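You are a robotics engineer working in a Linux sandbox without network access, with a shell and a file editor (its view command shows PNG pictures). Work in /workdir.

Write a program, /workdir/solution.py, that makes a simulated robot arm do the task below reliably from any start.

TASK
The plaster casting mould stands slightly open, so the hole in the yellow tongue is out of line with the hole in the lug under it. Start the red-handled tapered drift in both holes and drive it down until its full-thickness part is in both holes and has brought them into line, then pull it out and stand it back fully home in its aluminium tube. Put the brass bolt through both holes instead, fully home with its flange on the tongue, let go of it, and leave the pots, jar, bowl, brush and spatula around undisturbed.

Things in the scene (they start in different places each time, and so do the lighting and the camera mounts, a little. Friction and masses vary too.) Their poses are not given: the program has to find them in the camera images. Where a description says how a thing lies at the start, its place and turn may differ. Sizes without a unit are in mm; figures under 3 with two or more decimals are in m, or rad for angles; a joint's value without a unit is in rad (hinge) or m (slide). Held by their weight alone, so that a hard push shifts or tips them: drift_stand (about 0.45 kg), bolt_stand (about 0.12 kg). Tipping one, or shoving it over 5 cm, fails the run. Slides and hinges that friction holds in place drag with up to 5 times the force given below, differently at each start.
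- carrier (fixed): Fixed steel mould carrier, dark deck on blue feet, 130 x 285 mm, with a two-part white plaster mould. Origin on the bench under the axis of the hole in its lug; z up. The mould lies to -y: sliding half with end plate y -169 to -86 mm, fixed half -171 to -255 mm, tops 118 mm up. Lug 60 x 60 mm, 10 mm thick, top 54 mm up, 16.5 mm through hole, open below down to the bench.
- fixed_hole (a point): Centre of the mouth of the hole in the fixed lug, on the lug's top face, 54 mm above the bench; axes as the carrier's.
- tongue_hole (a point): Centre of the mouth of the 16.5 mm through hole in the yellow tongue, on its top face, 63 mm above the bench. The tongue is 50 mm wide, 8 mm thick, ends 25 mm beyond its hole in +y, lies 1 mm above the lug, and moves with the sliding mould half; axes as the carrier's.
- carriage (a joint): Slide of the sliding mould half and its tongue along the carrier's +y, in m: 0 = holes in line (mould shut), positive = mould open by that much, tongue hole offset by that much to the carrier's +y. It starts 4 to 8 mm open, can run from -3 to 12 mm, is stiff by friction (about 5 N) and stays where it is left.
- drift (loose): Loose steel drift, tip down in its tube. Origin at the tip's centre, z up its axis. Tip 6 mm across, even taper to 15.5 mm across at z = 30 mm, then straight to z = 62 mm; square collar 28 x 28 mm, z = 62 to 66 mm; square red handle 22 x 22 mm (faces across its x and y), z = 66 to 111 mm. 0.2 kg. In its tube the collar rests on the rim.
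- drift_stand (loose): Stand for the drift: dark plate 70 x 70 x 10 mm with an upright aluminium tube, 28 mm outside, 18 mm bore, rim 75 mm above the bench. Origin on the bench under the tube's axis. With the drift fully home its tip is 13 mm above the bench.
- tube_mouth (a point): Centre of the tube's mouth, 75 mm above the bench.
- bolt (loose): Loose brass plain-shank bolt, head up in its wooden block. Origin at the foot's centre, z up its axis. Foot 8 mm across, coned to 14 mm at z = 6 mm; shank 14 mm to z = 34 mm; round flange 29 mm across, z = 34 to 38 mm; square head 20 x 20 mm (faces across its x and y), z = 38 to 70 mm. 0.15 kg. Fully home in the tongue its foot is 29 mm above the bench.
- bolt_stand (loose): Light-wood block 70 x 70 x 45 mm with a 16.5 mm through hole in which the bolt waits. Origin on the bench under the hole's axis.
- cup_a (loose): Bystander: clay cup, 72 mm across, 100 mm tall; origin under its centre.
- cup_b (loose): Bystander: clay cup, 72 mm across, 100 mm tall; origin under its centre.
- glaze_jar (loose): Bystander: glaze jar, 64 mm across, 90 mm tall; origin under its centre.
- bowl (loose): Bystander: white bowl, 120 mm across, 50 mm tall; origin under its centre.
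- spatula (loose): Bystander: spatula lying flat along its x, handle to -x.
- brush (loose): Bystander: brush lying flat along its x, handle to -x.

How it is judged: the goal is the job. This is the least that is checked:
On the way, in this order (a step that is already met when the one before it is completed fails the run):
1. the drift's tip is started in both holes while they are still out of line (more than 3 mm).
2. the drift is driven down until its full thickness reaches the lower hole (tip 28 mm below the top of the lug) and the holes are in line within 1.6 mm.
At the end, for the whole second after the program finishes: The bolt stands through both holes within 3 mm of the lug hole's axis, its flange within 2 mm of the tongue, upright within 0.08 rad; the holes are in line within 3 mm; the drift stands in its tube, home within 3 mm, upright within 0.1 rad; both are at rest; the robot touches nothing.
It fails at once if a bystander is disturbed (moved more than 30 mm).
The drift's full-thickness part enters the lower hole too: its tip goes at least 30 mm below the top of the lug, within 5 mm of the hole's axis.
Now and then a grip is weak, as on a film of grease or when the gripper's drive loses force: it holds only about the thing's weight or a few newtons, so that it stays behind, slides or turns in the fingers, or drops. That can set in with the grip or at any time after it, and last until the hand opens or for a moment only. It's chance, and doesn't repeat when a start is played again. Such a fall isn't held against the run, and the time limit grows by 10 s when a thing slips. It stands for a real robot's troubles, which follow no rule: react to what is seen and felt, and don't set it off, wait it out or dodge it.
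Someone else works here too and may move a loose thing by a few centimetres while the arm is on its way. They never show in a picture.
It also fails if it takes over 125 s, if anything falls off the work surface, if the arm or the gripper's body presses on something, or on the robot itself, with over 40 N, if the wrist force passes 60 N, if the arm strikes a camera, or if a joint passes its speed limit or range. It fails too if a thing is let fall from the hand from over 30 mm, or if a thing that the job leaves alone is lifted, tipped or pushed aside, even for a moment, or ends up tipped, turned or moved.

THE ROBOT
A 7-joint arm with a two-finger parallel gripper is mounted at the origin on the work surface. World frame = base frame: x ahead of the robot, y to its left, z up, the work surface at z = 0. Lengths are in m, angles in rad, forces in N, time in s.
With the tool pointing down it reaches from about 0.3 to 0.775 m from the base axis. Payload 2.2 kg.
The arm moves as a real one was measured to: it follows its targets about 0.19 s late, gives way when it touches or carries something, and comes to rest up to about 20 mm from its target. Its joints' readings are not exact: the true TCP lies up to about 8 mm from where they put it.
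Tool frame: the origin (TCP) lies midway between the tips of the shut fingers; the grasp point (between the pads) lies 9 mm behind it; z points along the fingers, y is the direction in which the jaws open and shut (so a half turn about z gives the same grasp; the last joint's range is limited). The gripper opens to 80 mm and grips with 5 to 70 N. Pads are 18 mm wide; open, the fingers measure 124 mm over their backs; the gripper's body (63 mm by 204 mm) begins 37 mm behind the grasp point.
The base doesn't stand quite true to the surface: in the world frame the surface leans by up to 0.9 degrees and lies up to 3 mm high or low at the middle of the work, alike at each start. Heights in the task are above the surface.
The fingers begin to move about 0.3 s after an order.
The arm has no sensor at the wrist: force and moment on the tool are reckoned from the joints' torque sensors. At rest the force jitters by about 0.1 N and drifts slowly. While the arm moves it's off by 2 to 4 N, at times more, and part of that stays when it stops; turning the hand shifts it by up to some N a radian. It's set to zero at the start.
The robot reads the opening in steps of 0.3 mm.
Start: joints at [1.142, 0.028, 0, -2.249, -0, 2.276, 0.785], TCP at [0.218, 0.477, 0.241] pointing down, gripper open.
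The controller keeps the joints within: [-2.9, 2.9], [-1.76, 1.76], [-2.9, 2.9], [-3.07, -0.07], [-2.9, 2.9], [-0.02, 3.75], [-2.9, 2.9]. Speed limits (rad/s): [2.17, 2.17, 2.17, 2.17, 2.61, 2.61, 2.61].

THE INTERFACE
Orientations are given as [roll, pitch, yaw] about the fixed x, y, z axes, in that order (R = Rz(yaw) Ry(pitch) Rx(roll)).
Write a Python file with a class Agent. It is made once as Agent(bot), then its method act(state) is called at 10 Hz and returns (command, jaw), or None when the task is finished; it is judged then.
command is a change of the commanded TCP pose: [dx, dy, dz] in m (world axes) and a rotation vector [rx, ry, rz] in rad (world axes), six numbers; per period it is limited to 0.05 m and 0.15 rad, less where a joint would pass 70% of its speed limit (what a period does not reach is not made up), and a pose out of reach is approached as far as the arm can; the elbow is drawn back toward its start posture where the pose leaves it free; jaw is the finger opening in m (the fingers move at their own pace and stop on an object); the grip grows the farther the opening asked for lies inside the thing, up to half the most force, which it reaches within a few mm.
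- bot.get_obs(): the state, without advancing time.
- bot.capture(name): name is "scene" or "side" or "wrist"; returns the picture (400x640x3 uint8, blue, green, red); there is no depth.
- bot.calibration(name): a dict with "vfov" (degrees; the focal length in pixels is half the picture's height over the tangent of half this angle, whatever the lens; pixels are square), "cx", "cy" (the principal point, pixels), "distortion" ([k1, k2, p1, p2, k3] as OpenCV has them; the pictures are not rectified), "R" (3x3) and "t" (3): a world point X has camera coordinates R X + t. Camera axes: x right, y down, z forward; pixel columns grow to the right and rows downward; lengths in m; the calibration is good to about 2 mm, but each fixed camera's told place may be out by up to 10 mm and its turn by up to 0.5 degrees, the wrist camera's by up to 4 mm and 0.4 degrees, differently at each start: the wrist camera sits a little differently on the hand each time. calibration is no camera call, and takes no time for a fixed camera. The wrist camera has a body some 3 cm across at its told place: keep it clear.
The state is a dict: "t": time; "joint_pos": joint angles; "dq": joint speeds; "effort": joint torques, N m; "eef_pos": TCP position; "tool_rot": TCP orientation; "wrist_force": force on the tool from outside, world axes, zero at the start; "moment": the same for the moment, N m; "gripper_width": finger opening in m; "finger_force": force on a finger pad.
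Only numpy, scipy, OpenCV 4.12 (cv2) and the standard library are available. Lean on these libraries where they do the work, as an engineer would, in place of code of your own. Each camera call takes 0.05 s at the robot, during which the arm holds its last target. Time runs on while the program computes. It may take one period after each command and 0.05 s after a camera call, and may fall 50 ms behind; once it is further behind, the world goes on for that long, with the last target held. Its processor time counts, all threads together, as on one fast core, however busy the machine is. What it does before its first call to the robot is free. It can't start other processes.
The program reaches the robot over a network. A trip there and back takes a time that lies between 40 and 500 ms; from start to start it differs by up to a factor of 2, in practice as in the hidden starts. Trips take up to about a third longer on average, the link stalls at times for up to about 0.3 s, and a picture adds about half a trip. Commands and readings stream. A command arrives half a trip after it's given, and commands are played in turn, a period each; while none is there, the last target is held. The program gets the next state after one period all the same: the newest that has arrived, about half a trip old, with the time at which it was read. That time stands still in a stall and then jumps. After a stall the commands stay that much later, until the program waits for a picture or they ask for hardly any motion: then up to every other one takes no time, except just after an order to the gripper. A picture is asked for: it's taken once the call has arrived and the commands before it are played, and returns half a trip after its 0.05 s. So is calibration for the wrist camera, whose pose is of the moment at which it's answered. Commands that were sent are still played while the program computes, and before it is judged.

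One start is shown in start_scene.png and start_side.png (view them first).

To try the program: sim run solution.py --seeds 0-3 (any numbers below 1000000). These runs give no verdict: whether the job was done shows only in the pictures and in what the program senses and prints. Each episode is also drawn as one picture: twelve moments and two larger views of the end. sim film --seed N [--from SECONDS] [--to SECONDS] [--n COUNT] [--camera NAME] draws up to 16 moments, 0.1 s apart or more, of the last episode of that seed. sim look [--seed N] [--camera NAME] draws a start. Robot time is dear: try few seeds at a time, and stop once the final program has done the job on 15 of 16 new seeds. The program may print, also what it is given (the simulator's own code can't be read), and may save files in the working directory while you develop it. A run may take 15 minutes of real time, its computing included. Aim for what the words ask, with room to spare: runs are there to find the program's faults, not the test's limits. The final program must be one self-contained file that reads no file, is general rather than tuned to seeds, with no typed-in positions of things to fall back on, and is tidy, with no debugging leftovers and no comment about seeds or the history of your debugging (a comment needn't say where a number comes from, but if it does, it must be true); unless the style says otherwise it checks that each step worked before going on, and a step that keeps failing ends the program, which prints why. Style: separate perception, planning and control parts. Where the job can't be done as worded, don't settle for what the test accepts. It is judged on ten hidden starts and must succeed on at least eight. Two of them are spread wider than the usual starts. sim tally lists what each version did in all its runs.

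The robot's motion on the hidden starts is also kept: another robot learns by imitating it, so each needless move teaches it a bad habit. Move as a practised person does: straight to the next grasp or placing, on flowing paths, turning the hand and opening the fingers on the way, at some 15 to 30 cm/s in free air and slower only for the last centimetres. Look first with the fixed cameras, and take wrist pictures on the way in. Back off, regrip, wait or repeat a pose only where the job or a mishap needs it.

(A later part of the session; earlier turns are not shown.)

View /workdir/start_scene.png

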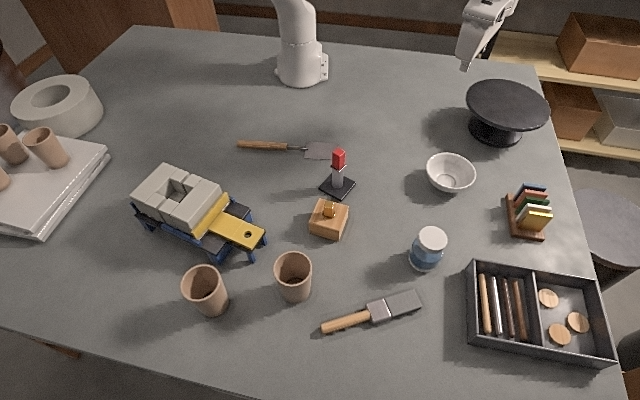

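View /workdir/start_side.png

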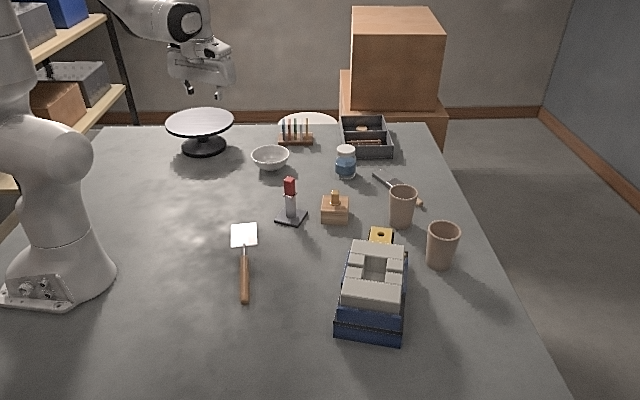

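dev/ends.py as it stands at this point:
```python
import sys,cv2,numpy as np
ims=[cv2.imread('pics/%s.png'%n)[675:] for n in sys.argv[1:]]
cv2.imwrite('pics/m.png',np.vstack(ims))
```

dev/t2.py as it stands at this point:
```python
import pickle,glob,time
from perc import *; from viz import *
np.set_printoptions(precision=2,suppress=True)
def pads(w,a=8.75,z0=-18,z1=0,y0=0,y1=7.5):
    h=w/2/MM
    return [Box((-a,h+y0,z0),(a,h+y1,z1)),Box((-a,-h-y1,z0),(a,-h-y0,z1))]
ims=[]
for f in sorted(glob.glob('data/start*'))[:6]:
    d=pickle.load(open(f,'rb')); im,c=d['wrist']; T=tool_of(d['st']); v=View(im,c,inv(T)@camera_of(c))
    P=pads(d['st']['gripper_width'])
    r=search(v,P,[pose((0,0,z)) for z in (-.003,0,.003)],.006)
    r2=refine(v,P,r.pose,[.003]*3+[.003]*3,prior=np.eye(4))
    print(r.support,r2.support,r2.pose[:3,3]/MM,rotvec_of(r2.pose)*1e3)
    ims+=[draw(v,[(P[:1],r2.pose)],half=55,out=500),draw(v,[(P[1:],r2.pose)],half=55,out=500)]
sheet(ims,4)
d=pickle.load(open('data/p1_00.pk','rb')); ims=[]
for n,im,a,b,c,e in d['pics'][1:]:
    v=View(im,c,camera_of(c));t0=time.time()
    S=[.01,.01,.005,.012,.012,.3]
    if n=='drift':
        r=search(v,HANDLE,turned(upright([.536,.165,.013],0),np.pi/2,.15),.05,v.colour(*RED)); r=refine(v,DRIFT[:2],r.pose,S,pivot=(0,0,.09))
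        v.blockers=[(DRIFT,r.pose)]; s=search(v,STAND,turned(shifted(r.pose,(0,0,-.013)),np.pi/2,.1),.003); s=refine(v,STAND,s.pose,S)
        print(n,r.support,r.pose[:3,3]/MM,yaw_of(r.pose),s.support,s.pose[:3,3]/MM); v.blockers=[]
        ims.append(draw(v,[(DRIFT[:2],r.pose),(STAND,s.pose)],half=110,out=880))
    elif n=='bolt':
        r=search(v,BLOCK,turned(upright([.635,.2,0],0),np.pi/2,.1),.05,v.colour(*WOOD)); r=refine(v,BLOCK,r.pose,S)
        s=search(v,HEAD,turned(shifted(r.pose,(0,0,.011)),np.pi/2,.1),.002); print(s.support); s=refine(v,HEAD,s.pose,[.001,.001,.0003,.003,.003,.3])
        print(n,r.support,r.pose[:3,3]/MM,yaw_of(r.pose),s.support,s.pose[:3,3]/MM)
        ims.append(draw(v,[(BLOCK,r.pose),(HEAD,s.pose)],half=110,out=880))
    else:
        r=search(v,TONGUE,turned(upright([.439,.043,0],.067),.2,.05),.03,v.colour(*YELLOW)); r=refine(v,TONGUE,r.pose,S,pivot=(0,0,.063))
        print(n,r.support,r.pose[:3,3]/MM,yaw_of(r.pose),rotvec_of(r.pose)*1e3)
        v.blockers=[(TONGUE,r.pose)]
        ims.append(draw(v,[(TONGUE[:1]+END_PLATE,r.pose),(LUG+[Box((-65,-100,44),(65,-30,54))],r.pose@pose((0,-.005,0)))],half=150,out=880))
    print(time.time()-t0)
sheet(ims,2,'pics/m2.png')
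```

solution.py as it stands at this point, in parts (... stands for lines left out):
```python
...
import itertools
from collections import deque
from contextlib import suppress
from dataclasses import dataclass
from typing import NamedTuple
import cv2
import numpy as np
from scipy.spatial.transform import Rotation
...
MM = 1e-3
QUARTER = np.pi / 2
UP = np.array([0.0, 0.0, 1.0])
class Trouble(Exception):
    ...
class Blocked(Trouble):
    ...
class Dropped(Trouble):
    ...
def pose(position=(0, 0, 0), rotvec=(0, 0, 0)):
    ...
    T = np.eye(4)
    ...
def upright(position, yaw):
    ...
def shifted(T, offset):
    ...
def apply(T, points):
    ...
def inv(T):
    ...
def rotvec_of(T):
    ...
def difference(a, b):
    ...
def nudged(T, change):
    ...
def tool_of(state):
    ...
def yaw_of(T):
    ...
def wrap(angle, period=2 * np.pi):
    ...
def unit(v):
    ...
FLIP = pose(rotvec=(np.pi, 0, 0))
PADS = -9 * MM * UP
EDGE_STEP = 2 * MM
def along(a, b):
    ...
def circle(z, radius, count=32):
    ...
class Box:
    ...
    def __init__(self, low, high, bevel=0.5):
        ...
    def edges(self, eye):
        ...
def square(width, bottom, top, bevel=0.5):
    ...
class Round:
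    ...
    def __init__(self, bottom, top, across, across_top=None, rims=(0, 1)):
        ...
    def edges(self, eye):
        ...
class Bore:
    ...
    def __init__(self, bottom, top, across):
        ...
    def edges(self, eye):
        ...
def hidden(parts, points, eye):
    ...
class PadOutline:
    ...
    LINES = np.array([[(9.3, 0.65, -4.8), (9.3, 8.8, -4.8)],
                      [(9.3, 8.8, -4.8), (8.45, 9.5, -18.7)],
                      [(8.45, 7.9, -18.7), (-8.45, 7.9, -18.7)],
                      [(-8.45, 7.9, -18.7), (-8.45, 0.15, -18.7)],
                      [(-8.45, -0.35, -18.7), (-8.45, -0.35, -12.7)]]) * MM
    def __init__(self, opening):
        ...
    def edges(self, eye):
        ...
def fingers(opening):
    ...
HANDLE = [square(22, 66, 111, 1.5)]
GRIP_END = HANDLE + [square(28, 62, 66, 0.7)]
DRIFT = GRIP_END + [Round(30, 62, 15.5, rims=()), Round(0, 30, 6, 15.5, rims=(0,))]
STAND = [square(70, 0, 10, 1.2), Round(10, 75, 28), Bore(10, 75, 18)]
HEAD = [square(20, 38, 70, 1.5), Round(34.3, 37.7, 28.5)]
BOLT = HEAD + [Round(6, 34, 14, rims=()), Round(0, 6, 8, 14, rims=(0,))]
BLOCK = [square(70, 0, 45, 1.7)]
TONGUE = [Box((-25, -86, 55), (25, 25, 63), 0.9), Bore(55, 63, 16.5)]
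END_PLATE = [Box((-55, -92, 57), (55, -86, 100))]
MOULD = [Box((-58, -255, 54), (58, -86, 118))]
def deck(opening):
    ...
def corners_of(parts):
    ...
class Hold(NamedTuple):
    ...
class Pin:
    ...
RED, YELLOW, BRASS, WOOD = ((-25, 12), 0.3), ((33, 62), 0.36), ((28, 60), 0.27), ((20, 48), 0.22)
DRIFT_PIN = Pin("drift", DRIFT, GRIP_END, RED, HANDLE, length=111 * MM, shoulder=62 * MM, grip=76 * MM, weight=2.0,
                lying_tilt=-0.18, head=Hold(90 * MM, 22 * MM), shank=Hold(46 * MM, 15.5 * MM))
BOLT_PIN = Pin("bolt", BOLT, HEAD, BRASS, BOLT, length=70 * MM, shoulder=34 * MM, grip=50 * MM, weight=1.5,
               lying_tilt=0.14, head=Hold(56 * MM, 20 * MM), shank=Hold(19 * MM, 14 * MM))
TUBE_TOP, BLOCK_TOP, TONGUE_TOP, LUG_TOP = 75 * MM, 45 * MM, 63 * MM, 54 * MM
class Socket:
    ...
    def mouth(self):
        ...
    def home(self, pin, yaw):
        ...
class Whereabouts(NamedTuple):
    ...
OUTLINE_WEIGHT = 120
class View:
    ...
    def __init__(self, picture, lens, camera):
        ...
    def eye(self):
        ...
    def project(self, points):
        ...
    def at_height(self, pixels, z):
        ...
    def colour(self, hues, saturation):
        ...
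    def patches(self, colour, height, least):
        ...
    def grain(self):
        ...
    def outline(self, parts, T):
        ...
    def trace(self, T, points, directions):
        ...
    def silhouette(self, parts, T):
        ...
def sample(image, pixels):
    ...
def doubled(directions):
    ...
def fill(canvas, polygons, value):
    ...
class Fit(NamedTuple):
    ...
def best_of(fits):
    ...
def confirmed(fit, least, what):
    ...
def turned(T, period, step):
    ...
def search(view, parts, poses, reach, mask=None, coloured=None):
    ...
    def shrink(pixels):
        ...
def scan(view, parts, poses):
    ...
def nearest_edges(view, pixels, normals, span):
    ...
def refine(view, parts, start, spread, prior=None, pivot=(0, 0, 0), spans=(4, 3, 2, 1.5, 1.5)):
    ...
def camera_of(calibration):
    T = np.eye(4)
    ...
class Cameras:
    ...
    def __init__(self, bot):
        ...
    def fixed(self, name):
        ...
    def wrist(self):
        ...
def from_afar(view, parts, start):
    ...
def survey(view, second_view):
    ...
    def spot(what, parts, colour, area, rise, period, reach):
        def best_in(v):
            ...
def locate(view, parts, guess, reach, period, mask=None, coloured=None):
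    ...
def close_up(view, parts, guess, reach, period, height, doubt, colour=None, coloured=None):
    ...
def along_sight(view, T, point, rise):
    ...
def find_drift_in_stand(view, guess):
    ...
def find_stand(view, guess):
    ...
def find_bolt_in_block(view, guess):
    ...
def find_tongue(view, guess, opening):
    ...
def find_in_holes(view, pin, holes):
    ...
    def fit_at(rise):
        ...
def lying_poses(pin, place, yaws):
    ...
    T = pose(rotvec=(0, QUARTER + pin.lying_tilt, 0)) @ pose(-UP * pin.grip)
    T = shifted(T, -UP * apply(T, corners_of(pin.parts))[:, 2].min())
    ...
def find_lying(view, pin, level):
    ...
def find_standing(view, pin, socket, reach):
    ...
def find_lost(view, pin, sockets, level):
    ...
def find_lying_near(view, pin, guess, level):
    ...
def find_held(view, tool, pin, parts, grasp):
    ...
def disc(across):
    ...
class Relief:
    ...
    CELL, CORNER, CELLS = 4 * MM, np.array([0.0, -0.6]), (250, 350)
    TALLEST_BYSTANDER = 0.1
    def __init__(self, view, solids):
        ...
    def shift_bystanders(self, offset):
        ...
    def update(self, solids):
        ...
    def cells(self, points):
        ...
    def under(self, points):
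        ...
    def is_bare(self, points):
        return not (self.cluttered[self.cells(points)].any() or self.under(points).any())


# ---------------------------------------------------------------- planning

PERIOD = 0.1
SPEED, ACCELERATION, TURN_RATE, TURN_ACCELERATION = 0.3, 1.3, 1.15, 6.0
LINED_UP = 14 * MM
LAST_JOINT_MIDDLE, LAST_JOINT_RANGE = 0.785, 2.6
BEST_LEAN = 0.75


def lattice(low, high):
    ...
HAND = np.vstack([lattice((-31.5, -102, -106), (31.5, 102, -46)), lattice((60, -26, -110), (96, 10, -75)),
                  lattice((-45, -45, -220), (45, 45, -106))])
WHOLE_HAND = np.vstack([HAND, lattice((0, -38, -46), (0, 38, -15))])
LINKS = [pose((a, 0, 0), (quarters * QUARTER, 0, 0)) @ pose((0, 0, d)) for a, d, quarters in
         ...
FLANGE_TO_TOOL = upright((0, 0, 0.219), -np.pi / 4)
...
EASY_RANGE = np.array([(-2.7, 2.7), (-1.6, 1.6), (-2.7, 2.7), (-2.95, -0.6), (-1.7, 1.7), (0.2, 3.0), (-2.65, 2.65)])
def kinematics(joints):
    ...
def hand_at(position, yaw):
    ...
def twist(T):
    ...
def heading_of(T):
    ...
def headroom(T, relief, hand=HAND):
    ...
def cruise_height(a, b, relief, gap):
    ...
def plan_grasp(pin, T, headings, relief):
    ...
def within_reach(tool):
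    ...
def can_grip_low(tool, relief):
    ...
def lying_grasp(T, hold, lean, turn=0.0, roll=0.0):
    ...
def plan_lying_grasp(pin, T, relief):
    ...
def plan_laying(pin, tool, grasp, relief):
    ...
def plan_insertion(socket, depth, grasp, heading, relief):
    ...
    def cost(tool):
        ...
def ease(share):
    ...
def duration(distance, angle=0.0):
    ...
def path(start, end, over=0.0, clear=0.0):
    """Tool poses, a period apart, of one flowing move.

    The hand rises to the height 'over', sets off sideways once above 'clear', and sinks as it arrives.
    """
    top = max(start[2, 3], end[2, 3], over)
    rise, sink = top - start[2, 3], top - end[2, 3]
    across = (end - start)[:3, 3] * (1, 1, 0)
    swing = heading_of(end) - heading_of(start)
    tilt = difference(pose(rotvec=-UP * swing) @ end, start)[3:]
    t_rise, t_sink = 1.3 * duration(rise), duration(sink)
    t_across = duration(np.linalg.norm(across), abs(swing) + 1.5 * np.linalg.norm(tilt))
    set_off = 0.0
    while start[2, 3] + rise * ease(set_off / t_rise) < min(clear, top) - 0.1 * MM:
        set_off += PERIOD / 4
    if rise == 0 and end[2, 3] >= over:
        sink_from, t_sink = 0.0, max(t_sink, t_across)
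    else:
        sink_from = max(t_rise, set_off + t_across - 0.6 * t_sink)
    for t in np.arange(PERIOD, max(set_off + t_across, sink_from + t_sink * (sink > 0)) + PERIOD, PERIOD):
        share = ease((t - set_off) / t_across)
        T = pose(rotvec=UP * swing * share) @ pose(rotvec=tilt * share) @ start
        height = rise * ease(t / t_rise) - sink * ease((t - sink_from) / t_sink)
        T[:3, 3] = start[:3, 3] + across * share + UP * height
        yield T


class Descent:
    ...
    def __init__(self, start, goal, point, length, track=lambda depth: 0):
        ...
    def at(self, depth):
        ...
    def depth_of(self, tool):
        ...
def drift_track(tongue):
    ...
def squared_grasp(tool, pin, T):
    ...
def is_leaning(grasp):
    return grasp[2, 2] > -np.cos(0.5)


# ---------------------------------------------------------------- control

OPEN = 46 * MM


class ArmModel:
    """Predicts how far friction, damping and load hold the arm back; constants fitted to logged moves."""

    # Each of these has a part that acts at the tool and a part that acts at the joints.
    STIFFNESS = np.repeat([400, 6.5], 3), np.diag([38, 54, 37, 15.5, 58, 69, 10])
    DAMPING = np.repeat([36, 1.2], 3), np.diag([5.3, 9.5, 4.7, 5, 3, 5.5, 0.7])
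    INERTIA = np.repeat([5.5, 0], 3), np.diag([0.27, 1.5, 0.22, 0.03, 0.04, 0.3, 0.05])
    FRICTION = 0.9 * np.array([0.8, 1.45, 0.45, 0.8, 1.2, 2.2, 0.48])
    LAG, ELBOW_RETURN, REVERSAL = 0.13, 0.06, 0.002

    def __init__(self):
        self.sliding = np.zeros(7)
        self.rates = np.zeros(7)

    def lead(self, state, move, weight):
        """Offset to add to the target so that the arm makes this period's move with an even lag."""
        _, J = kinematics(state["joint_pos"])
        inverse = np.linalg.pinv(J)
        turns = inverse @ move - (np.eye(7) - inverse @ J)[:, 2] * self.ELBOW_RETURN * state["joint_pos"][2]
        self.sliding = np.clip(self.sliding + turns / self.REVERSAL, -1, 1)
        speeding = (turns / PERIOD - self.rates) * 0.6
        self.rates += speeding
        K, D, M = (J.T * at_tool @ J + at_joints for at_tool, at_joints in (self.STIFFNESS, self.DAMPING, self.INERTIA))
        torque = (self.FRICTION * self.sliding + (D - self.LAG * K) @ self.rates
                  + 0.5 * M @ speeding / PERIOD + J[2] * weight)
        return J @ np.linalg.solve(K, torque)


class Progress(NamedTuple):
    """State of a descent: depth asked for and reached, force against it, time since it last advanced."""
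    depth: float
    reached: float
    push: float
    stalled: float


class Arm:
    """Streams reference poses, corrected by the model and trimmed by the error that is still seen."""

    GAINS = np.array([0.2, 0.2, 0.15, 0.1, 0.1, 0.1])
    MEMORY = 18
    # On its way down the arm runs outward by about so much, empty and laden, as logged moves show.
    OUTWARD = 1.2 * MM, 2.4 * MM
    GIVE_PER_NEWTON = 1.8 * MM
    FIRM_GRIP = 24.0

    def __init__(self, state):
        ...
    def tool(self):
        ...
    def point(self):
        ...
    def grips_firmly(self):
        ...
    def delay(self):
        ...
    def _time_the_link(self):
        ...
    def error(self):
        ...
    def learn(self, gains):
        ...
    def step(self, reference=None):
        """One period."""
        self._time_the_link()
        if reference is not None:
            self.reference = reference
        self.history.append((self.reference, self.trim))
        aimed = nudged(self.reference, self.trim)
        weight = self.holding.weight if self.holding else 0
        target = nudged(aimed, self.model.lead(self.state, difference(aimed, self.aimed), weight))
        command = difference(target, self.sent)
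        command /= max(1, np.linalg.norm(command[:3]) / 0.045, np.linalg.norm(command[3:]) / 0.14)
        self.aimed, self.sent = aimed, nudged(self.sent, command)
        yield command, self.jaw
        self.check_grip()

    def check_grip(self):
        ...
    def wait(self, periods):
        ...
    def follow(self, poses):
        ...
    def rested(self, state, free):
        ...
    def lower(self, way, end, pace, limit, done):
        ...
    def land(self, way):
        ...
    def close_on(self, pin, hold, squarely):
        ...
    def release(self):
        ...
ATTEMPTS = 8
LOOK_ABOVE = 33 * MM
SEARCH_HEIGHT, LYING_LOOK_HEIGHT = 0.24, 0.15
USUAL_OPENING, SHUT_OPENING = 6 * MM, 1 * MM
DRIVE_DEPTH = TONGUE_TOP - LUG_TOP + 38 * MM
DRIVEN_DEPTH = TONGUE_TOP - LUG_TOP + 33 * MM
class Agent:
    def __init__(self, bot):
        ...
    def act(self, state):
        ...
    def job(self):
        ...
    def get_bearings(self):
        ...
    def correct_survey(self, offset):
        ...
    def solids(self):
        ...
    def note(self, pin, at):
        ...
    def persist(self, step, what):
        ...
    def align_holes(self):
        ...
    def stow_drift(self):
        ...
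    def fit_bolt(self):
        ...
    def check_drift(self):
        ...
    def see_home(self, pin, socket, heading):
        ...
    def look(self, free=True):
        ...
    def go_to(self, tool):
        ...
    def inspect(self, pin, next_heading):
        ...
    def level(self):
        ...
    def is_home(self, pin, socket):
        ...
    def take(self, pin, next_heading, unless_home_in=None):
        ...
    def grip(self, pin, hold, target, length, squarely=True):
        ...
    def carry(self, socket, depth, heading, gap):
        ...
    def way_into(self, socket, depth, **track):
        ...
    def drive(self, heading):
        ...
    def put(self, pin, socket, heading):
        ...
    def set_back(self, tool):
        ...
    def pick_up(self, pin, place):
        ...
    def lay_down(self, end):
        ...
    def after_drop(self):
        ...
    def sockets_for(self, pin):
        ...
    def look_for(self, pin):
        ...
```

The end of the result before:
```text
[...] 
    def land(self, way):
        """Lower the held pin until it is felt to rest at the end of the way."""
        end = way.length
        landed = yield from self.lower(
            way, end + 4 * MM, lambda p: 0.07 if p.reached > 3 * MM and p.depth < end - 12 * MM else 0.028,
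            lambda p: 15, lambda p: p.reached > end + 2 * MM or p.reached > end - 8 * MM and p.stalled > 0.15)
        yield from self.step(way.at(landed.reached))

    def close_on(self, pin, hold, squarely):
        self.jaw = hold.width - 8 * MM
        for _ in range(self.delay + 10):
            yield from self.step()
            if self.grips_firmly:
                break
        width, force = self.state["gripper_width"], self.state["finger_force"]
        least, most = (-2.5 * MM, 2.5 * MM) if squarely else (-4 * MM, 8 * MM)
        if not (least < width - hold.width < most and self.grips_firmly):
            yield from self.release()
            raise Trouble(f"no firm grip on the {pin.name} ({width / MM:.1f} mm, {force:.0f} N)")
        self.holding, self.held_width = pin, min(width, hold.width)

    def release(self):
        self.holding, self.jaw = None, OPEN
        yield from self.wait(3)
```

```bash
cd /workdir && sim run solution.py --seeds 100-103 | cut -c1-170; sim run solution.py --seeds 104-107 | cut -c1-170
```

```text
seed 100: ran (42.01 s, 2.29 s of it while the program computed)
  peaks (forces smoothed over 0.04 s; joint_speed as a share of its limit): {'wrist_N': 6.73, 'joint_speed': 0.34}
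  printed:
    Trying again: the grip on the bolt weakened.
    Done: the bolt is home and the drift is back in its tube.
seed 101: ran (33.89 s, 2.12 s of it while the program computed)
  peaks (forces smoothed over 0.04 s; joint_speed as a share of its limit): {'wrist_N': 8.24, 'joint_speed': 0.68}
  printed:
    Done: the bolt is home and the drift is back in its tube.
seed 102: ran (39.3 s, 2.29 s of it while the program computed)
  peaks (forces smoothed over 0.04 s; joint_speed as a share of its limit): {'wrist_N': 6.93, 'joint_speed': 0.65}
  printed:
    Trying again: the grip on the drift weakened.
    Done: the bolt is home and the drift is back in its tube.
seed 103: ran (35.98 s, 2.26 s of it while the program computed)
  peaks (forces smoothed over 0.04 s; joint_speed as a share of its limit): {'wrist_N': 10.1, 'joint_speed': 0.55}
  printed:
    Done: the bolt is home and the drift is back in its tube.
seed 100 drawn, picture: /workdir/pics/film_74_100.png
seed 101 drawn, picture: /workdir/pics/film_74_101.png
seed 102 drawn, picture: /workdir/pics/film_74_102.png
seed 103 drawn, picture: /workdir/pics/film_74_103.png
4 run
seed 104: ran (34.67 s, 2.13 s of it while the program computed)
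  peaks (forces smoothed over 0.04 s; joint_speed as a share of its limit): {'wrist_N': 8.07, 'joint_speed': 0.41}
  printed:
    Done: the bolt is home and the drift is back in its tube.
seed 105: ran (43.56 s, 2.7 s of it while the program computed)
  peaks (forces smoothed over 0.04 s; joint_speed as a share of its limit): {'wrist_N': 8.26, 'joint_speed': 0.44}
  printed:
    Trying again: the grip on the drift weakened.
    Done: the bolt is home and the drift is back in its tube.
seed 106: ran (39.08 s, 2.23 s of it while the program computed)
  peaks (forces smoothed over 0.04 s; joint_speed as a share of its limit): {'wrist_N': 8.49, 'joint_speed': 0.41}
  printed:
    Done: the bolt is home and the drift is back in its tube.
seed 107: ran (35.14 s, 2.12 s of it while the program computed)
  peaks (forces smoothed over 0.04 s; joint_speed as a share of its limit): {'wrist_N': 7.98, 'joint_speed': 0.49}
  printed:
    Done: the bolt is home and the drift is back in its tube.
seed 104 drawn, picture: /workdir/pics/film_78_104.png
seed 105 drawn, picture: /workdir/pics/film_78_105.png
seed 106 drawn, picture: /workdir/pics/film_78_106.png
seed 107 drawn, picture: /workdir/pics/film_78_107.png
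4 run
```

```bash
cd /workdir && cat > dev/ends.py <<'E'
import sys,cv2,glob,numpy as np
ims=[cv2.resize(cv2.imread(sorted(glob.glob('pics/film_*_%s.png'%n))[-1])[675:],None,fx=.83,fy=.83,interpolation=cv2.INTER_AREA) for n in sys.argv[1:]]
cv2.imwrite('pics/m.png',np.vstack([np.hstack(ims[k:k+2]) for k in range(0,len(ims),2)]))
E
python3 dev/ends.py 100 101 102 103 104 105 106 107
```

View /workdir/pics/m.png

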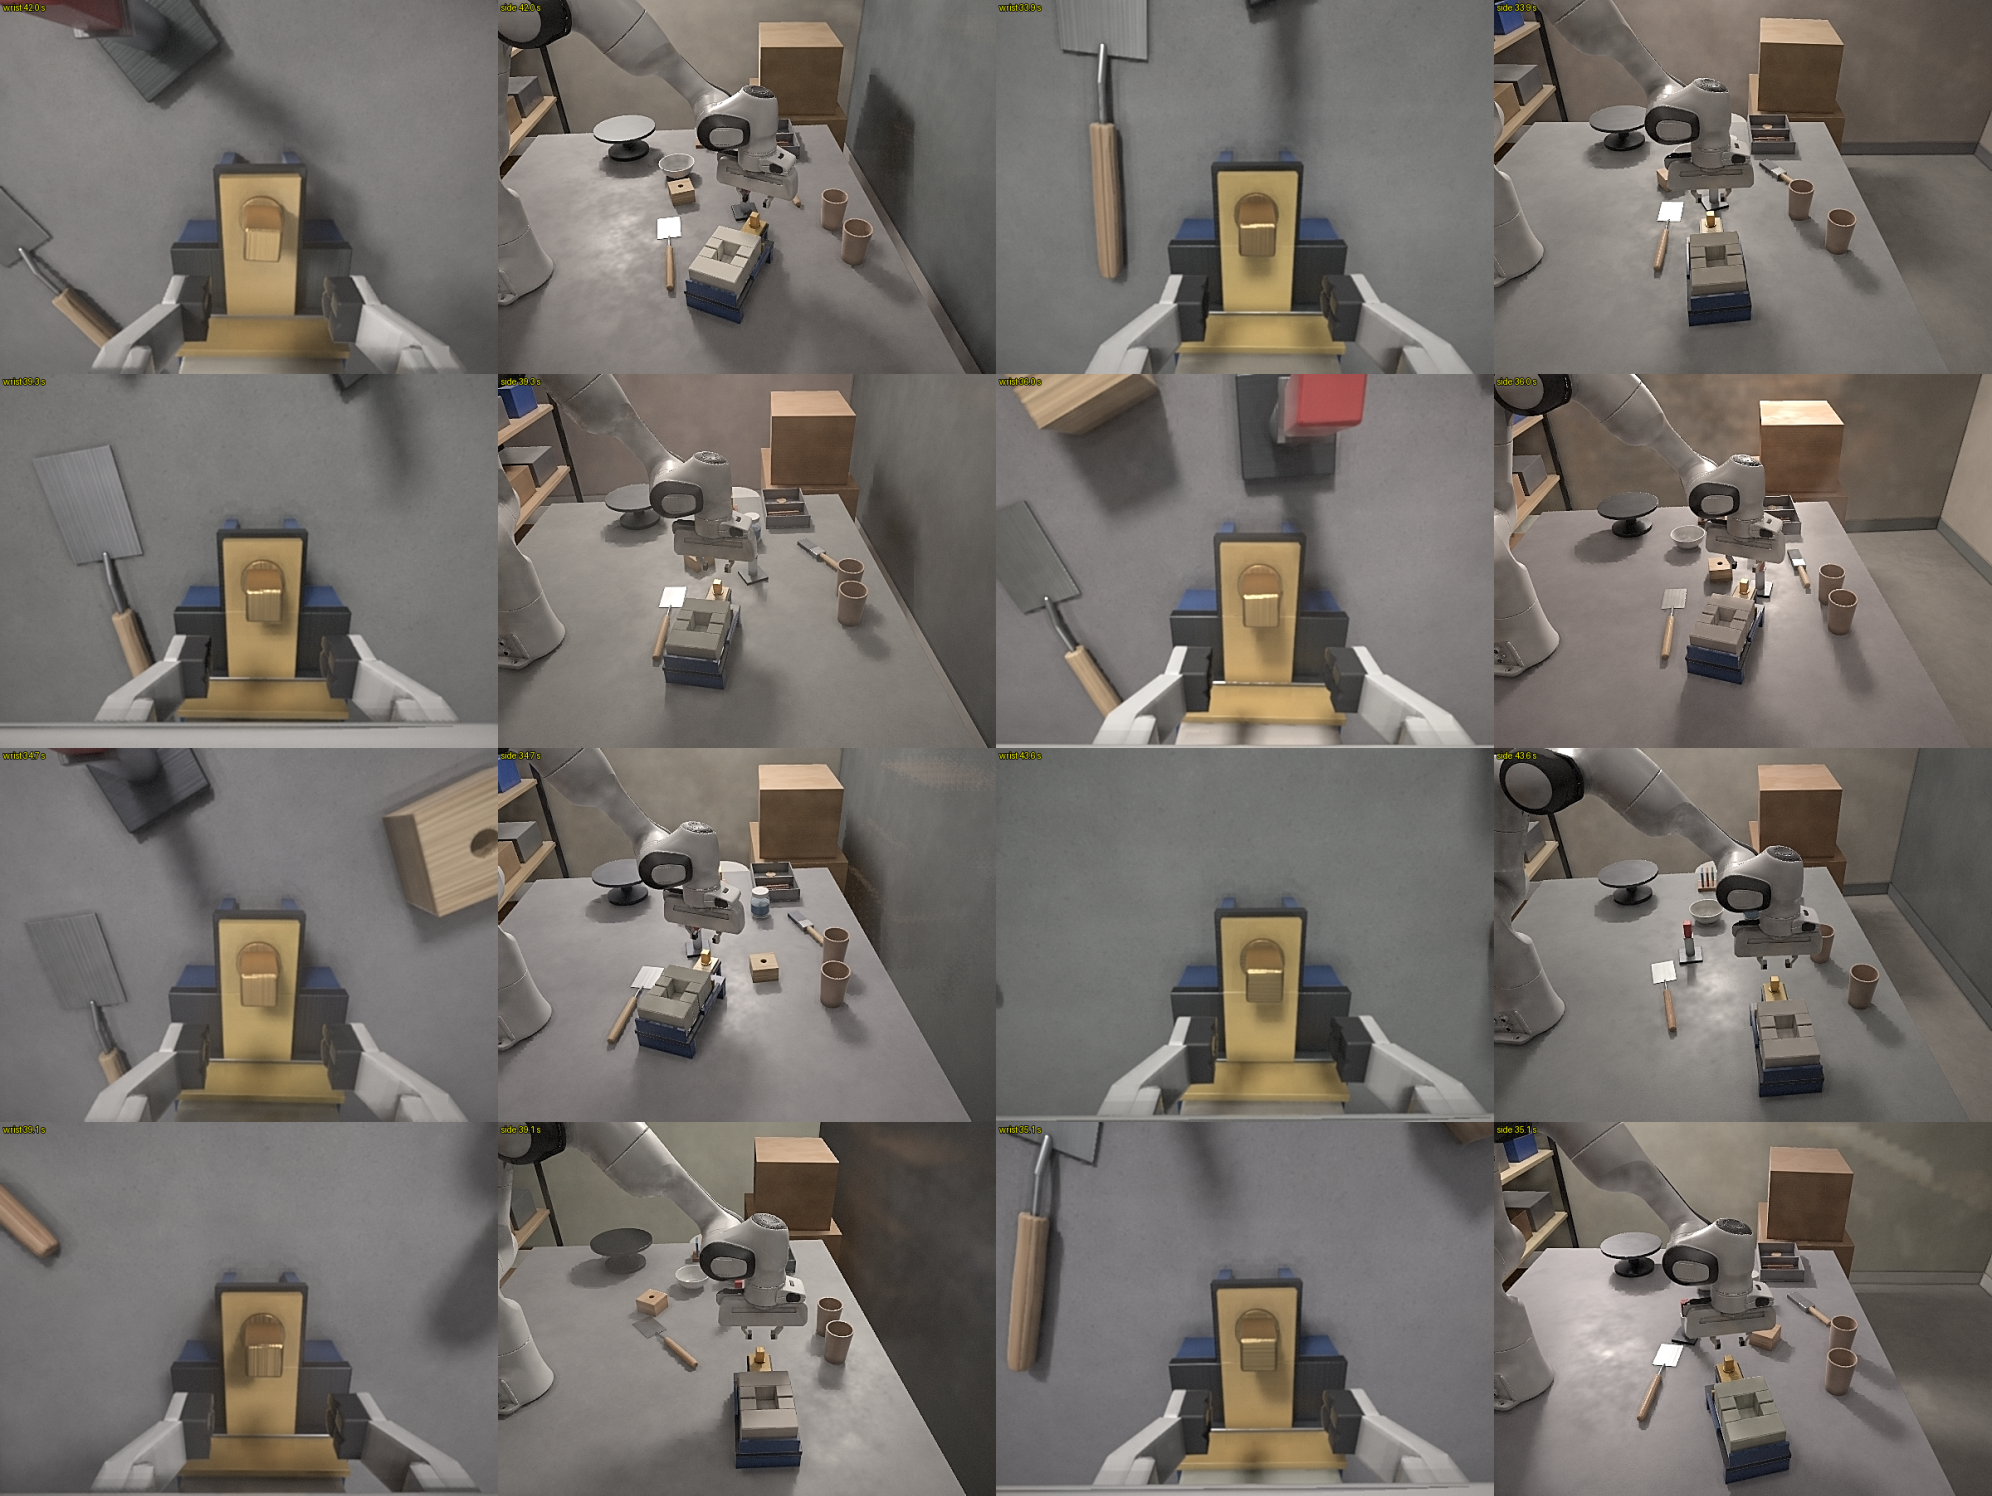

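```bash
cd /workdir && python3 - <<'E'
import pickle,numpy as np
lim=np.array([2.17]*4+[2.61]*3)
for n in list(range(27,39))+[43,46,48,49]:
    L=pickle.load(open('data/r_%03d.pk'%n,'rb'))['log']; D=np.abs([l[0]['dq'] for l in L])/lim; i=np.argmax(D.max(1)); print(n,'t %.1f'%L[i][0]['t'],np.round(D.max(0),2),np.round(L[i][0]['joint_pos'],2))
E
```

```text
27 t 23.9 [0.18 0.29 0.16 0.47 0.08 0.18 0.48] [ 0.36  0.32  0.02 -2.13 -0.04  2.45  0.82]
28 t 30.3 [0.17 0.32 0.13 0.42 0.08 0.18 0.54] [ 0.56  0.32  0.04 -2.13 -0.03  2.45  0.66]
29 t 26.4 [0.17 0.22 0.1  0.34 0.05 0.16 0.54] [ 0.3   0.26  0.03 -2.17  0.    2.43 -0.19]
30 t 39.3 [0.17 0.29 0.11 0.44 0.08 0.18 0.62] [ 0.4   0.01 -0.11 -2.5   0.02  2.53  0.58]
31 t 29.9 [0.16 0.32 0.12 0.42 0.06 0.2  0.54] [ 0.56  0.32  0.04 -2.13 -0.03  2.45  0.66]
32 t 23.8 [0.17 0.28 0.16 0.46 0.09 0.18 0.48] [ 0.36  0.31  0.02 -2.14 -0.03  2.45  0.82]
33 t 27.3 [0.18 0.25 0.16 0.32 0.05 0.19 0.6 ] [ 0.33  0.01 -0.04 -2.51  0.01  2.53  0.03]
34 t 29.3 [0.2  0.24 0.1  0.39 0.05 0.15 0.45] [ 0.34  0.32  0.01 -2.06  0.02  2.39 -0.23]
35 t 25.4 [0.16 0.32 0.13 0.41 0.06 0.21 0.54] [ 0.57  0.31  0.04 -2.14 -0.02  2.46  0.69]
36 t 28.5 [0.19 0.21 0.13 0.28 0.05 0.17 0.61] [ 0.16  0.19  0.01 -2.27 -0.    2.46  0.15]
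37 t 28.1 [0.16 0.29 0.11 0.33 0.06 0.17 0.46] [ 0.27  0.13  0.   -2.21 -0.02  2.34 -0.26]
38 t 29.0 [0.16 0.35 0.1  0.52 0.06 0.17 0.49] [ 0.29  0.32  0.04 -2.05 -0.03  2.37  0.33]
43 t 40.4 [0.16 0.29 0.11 0.41 0.45 0.23 0.44] [ 0.47  0.01 -0.05 -2.59 -0.28  2.62  1.76]
46 t 30.7 [0.18 0.18 0.11 0.16 0.12 0.29 0.55] [ 0.23  0.19 -0.04 -2.17  0.02  2.36  0.83]
48 t 42.6 [0.34 0.34 0.36 0.46 0.39 0.29 0.44] [ 0.27  0.88 -0.05 -1.17 -0.05  2.09 -1.35]
49 t 49.6 [0.17 0.26 0.16 0.37 0.62 0.24 0.6 ] [ 0.08  0.09 -0.13 -2.54 -0.7   2.67 -0.65]
```

```bash
cd /workdir && python3 - <<'E'
p='dev/b.py'; s=open(p).read()
s=s.replace('''    t_across = duration(np.linalg.norm(across), abs(swing) + 1.5 * np.linalg.norm(tilt))''','''    turn = max(abs(swing), abs(twist(end) - twist(start))) + 1.5 * np.linalg.norm(tilt)
    t_across = duration(np.linalg.norm(across), turn)''').replace("0.3, 1.3, 1.15, 6.0","0.3, 1.3, 1.3, 6.0")
open(p,'w').write(s)
p='dev/c.py'; s=open(p).read()
s=s.replace('''        command /= max(1, np.linalg.norm(command[:3]) / 0.045, np.linalg.norm(command[3:]) / 0.14)
''','''        # What the robot cuts off a command is lost; what is held back here goes out in later periods.
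        rates = np.linalg.pinv(kinematics(self.state["joint_pos"])[1]) @ command / PERIOD
        command /= max(1, np.linalg.norm(command[:3]) / 0.045, np.linalg.norm(command[3:]) / 0.145,
                       *np.abs(rates) / self.TOP_RATES)
''').replace('''    FIRM_GRIP = 24.0
''','''    FIRM_GRIP = 24.0
    TOP_RATES = 0.63 * np.repeat([2.17, 2.61], (4, 3))
''')
open(p,'w').write(s)
E
cat dev/[abcd].py > solution.py; awk 'length>120{print "LONG",FNR}' solution.py; sim run solution.py --seeds 108-111 | grep -v drawn| cut -c1-170; sim run solution.py --seeds 112-115 | grep -v drawn | cut -c1-170
```

```text
seed 108: ran (38.84 s, 2.4 s of it while the program computed)
  peaks (forces smoothed over 0.04 s; joint_speed as a share of its limit): {'wrist_N': 6.74, 'joint_speed': 0.48}
  printed:
    Done: the bolt is home and the drift is back in its tube.
seed 109: ran (35.53 s, 2.17 s of it while the program computed)
  peaks (forces smoothed over 0.04 s; joint_speed as a share of its limit): {'wrist_N': 6.59, 'joint_speed': 0.47}
  printed:
    Done: the bolt is home and the drift is back in its tube.
seed 110: ran (34.44 s, 2.17 s of it while the program computed)
  peaks (forces smoothed over 0.04 s; joint_speed as a share of its limit): {'wrist_N': 8.47, 'joint_speed': 0.48}
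  printed:
    Done: the bolt is home and the drift is back in its tube.
seed 111: ran (39.45 s, 2.22 s of it while the program computed)
  peaks (forces smoothed over 0.04 s; joint_speed as a share of its limit): {'wrist_N': 7.81, 'joint_speed': 0.35}
  printed:
    Done: the bolt is home and the drift is back in its tube.
4 run
seed 112: ran (37.54 s, 2.04 s of it while the program computed)
  peaks (forces smoothed over 0.04 s; joint_speed as a share of its limit): {'wrist_N': 8.22, 'joint_speed': 0.49}
  printed:
    Done: the bolt is home and the drift is back in its tube.
seed 113: ran (39.01 s, 2.17 s of it while the program computed)
  peaks (forces smoothed over 0.04 s; joint_speed as a share of its limit): {'wrist_N': 6.07, 'joint_speed': 0.37}
  printed:
    Done: the bolt is home and the drift is back in its tube.
seed 114: ran (33.99 s, 2.16 s of it while the program computed)
  peaks (forces smoothed over 0.04 s; joint_speed as a share of its limit): {'wrist_N': 6.98, 'joint_speed': 0.47}
  printed:
    Done: the bolt is home and the drift is back in its tube.
seed 115: ran (37.43 s, 2.12 s of it while the program computed)
  peaks (forces smoothed over 0.04 s; joint_speed as a share of its limit): {'wrist_N': 7.61, 'joint_speed': 0.49}
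  printed:
    Done: the bolt is home and the drift is back in its tube.
4 run
```

```bash
cd /workdir && sim run solution.py --seeds 116-119 | grep -v drawn| cut -c1-170; sim run solution.py --seeds 120-123 | grep -v drawn | cut -c1-170; sim tally | tail -22 | cut -c1-200
```

```text
seed 116: ran (36.63 s, 2.15 s of it while the program computed)
  peaks (forces smoothed over 0.04 s; joint_speed as a share of its limit): {'wrist_N': 8.19, 'joint_speed': 0.49}
  printed:
    Done: the bolt is home and the drift is back in its tube.
seed 117: ran (38.14 s, 2.3 s of it while the program computed)
  peaks (forces smoothed over 0.04 s; joint_speed as a share of its limit): {'wrist_N': 7.47, 'joint_speed': 0.47}
  printed:
    Done: the bolt is home and the drift is back in its tube.
seed 118: ran (36.13 s, 2.4 s of it while the program computed)
  peaks (forces smoothed over 0.04 s; joint_speed as a share of its limit): {'wrist_N': 8.02, 'joint_speed': 0.48}
  printed:
    Done: the bolt is home and the drift is back in its tube.
seed 119: ran (34.35 s, 2.45 s of it while the program computed)
  peaks (forces smoothed over 0.04 s; joint_speed as a share of its limit): {'wrist_N': 5.68, 'joint_speed': 0.47}
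  printed:
    Done: the bolt is home and the drift is back in its tube.
4 run
seed 120: ran (35.73 s, 2.08 s of it while the program computed)
  peaks (forces smoothed over 0.04 s; joint_speed as a share of its limit): {'wrist_N': 7.27, 'joint_speed': 0.37}
  printed:
    Done: the bolt is home and the drift is back in its tube.
seed 121: ran (38.58 s, 2.31 s of it while the program computed)
  peaks (forces smoothed over 0.04 s; joint_speed as a share of its limit): {'wrist_N': 8.02, 'joint_speed': 0.36}
  printed:
    Done: the bolt is home and the drift is back in its tube.
seed 122: ran (38.18 s, 1.95 s of it while the program computed)
  peaks (forces smoothed over 0.04 s; joint_speed as a share of its limit): {'wrist_N': 9.19, 'joint_speed': 0.51}
  printed:
    Done: the bolt is home and the drift is back in its tube.
seed 123: ran (34.28 s, 2.16 s of it while the program computed)
  peaks (forces smoothed over 0.04 s; joint_speed as a share of its limit): {'wrist_N': 6.89, 'joint_speed': 0.52}
  printed:
    Done: the bolt is home and the drift is back in its tube.
4 run
versions 1-10: 51 runs
version 11, dev/f_b.py: 2 runs, on seeds 16-17; peak wrist force 4 N, highest fall 92 mm, largest shift of a thing to be left alone 0 mm
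version 12, dev/f_c.py: 2 runs, on seeds 18-19; peak wrist force 9 N, highest fall 90 mm, largest shift of a thing to be left alone 1 mm
version 13, dev/f_b.py: 2 runs, on seeds 16-17; peak wrist force 11 N, highest fall 80 mm, largest shift of a thing to be left alone 2 mm
version 14, dev/f_c.py: 2 runs, on seeds 18-19; peak wrist force 17 N, highest fall 36 mm, largest shift of a thing to be left alone 2 mm
version 15, dev/f_b.py: 2 runs, on seeds 31-32; peak wrist force 0 N, highest fall 0 mm, largest shift of a thing to be left alone 0 mm
version 16, dev/f_c.py: 2 runs, on seeds 33-34; peak wrist force 0 N, highest fall 0 mm, largest shift of a thing to be left alone 0 mm
version 17, dev/f_b.py: 2 runs, on seeds 31-32; peak wrist force 17 N, highest fall 94 mm, largest shift of a thing to be left alone 0 mm
version 18, dev/f_c.py: 2 runs, on seeds 33-34; peak wrist force 32 N, highest fall 72 mm, largest shift of a thing to be left alone 61 mm
version 19, dev/f_b.py: 1 runs, on seeds 32; peak wrist force 15 N, highest fall 31 mm, largest shift of a thing to be left alone 0 mm
version 20, dev/f_c.py: 2 runs, on seeds 34-35; peak wrist force 6 N, highest fall 73 mm, largest shift of a thing to be left alone 22 mm
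version 21, solution.py: 8 runs, on seeds 100-107; peak wrist force 10 N, highest fall 0 mm, largest shift of a thing to be left alone 3 mm
version 22, solution.py as it stands: 16 runs, on seeds 108-123; peak wrist force 9 N, highest fall 0 mm, largest shift of a thing to be left alone 2 mm
```

```bash
cd /workdir && python3 - <<'E'
import cv2,glob,numpy as np
t=[]
for n in range(108,124):
    im=cv2.imread(sorted(glob.glob('pics/film_*_%d.png'%n),key=lambda f:int(f.split('_')[1]))[-1])
    t.append(np.hstack([cv2.resize(im[450:675,900:1200],(360,270)),cv2.resize(im[800:1070,190:430],(140,158)).copy().repeat(1,0) if 0 else cv2.resize(im[800:1070,220:400],(140,210))[:210].tolist() and cv2.copyMakeBorder(cv2.resize(im[800:1070,220:400],(140,210)),30,30,0,0,0)]))
cv2.imwrite('pics/m.png',np.vstack([np.hstack(t[k:k+4]) for k in range(0,16,4)]))
cv2.imwrite('pics/m2.png',np.vstack([cv2.imread('pics/film_70_%d.png'%n)[:675] for n in (34,35)]))
E
cmp <(cat dev/[abcd].py) solution.py && wc -l solution.py
```

View /workdir/pics/m.png

View /workdir/pics/m2.png

```text
1547 solution.py
```

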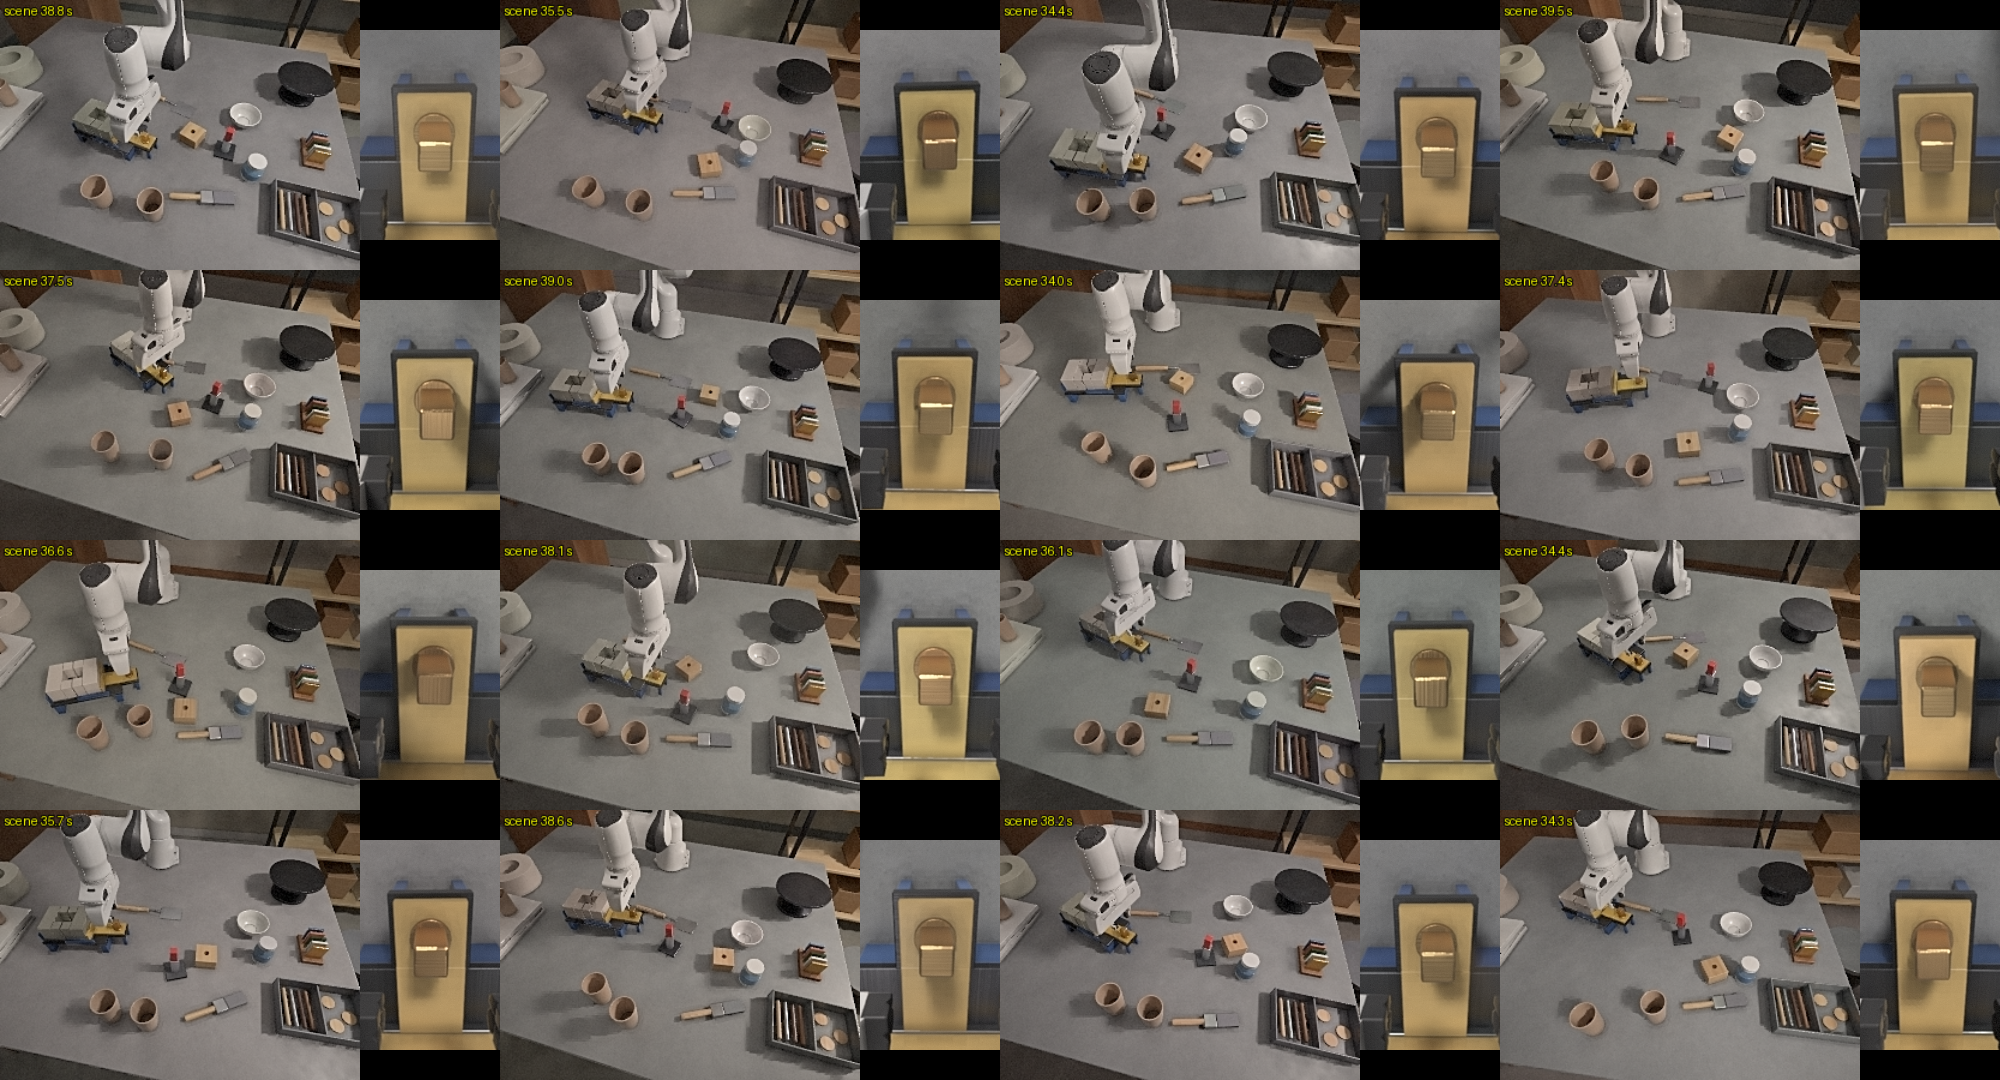

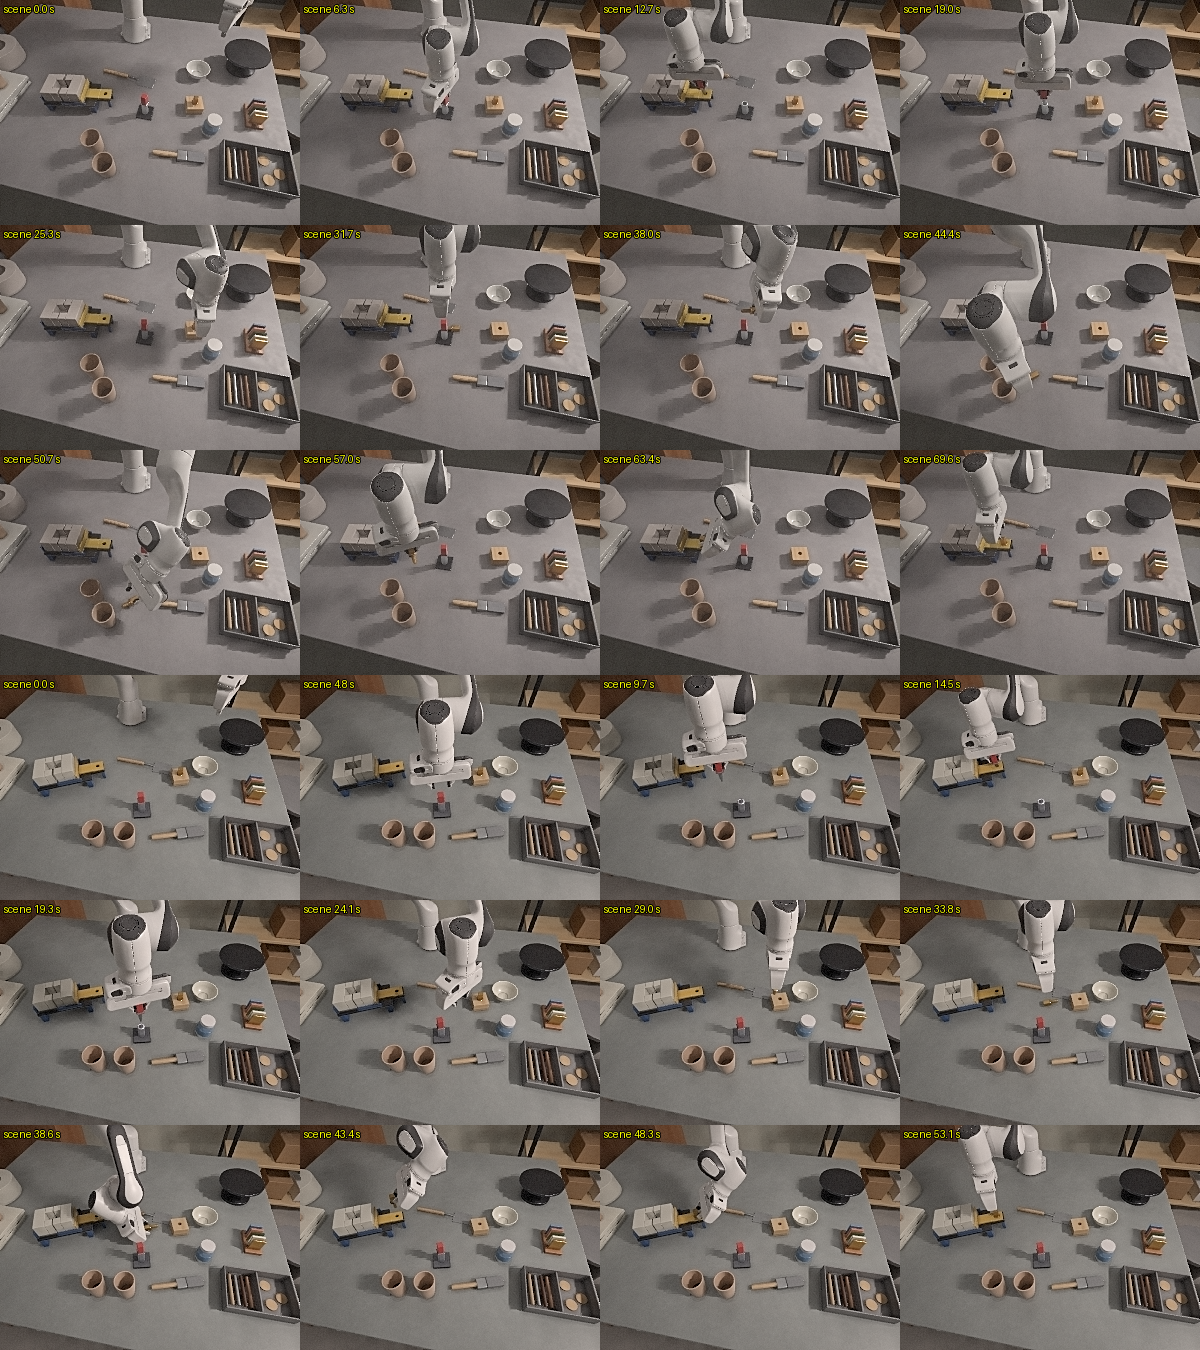

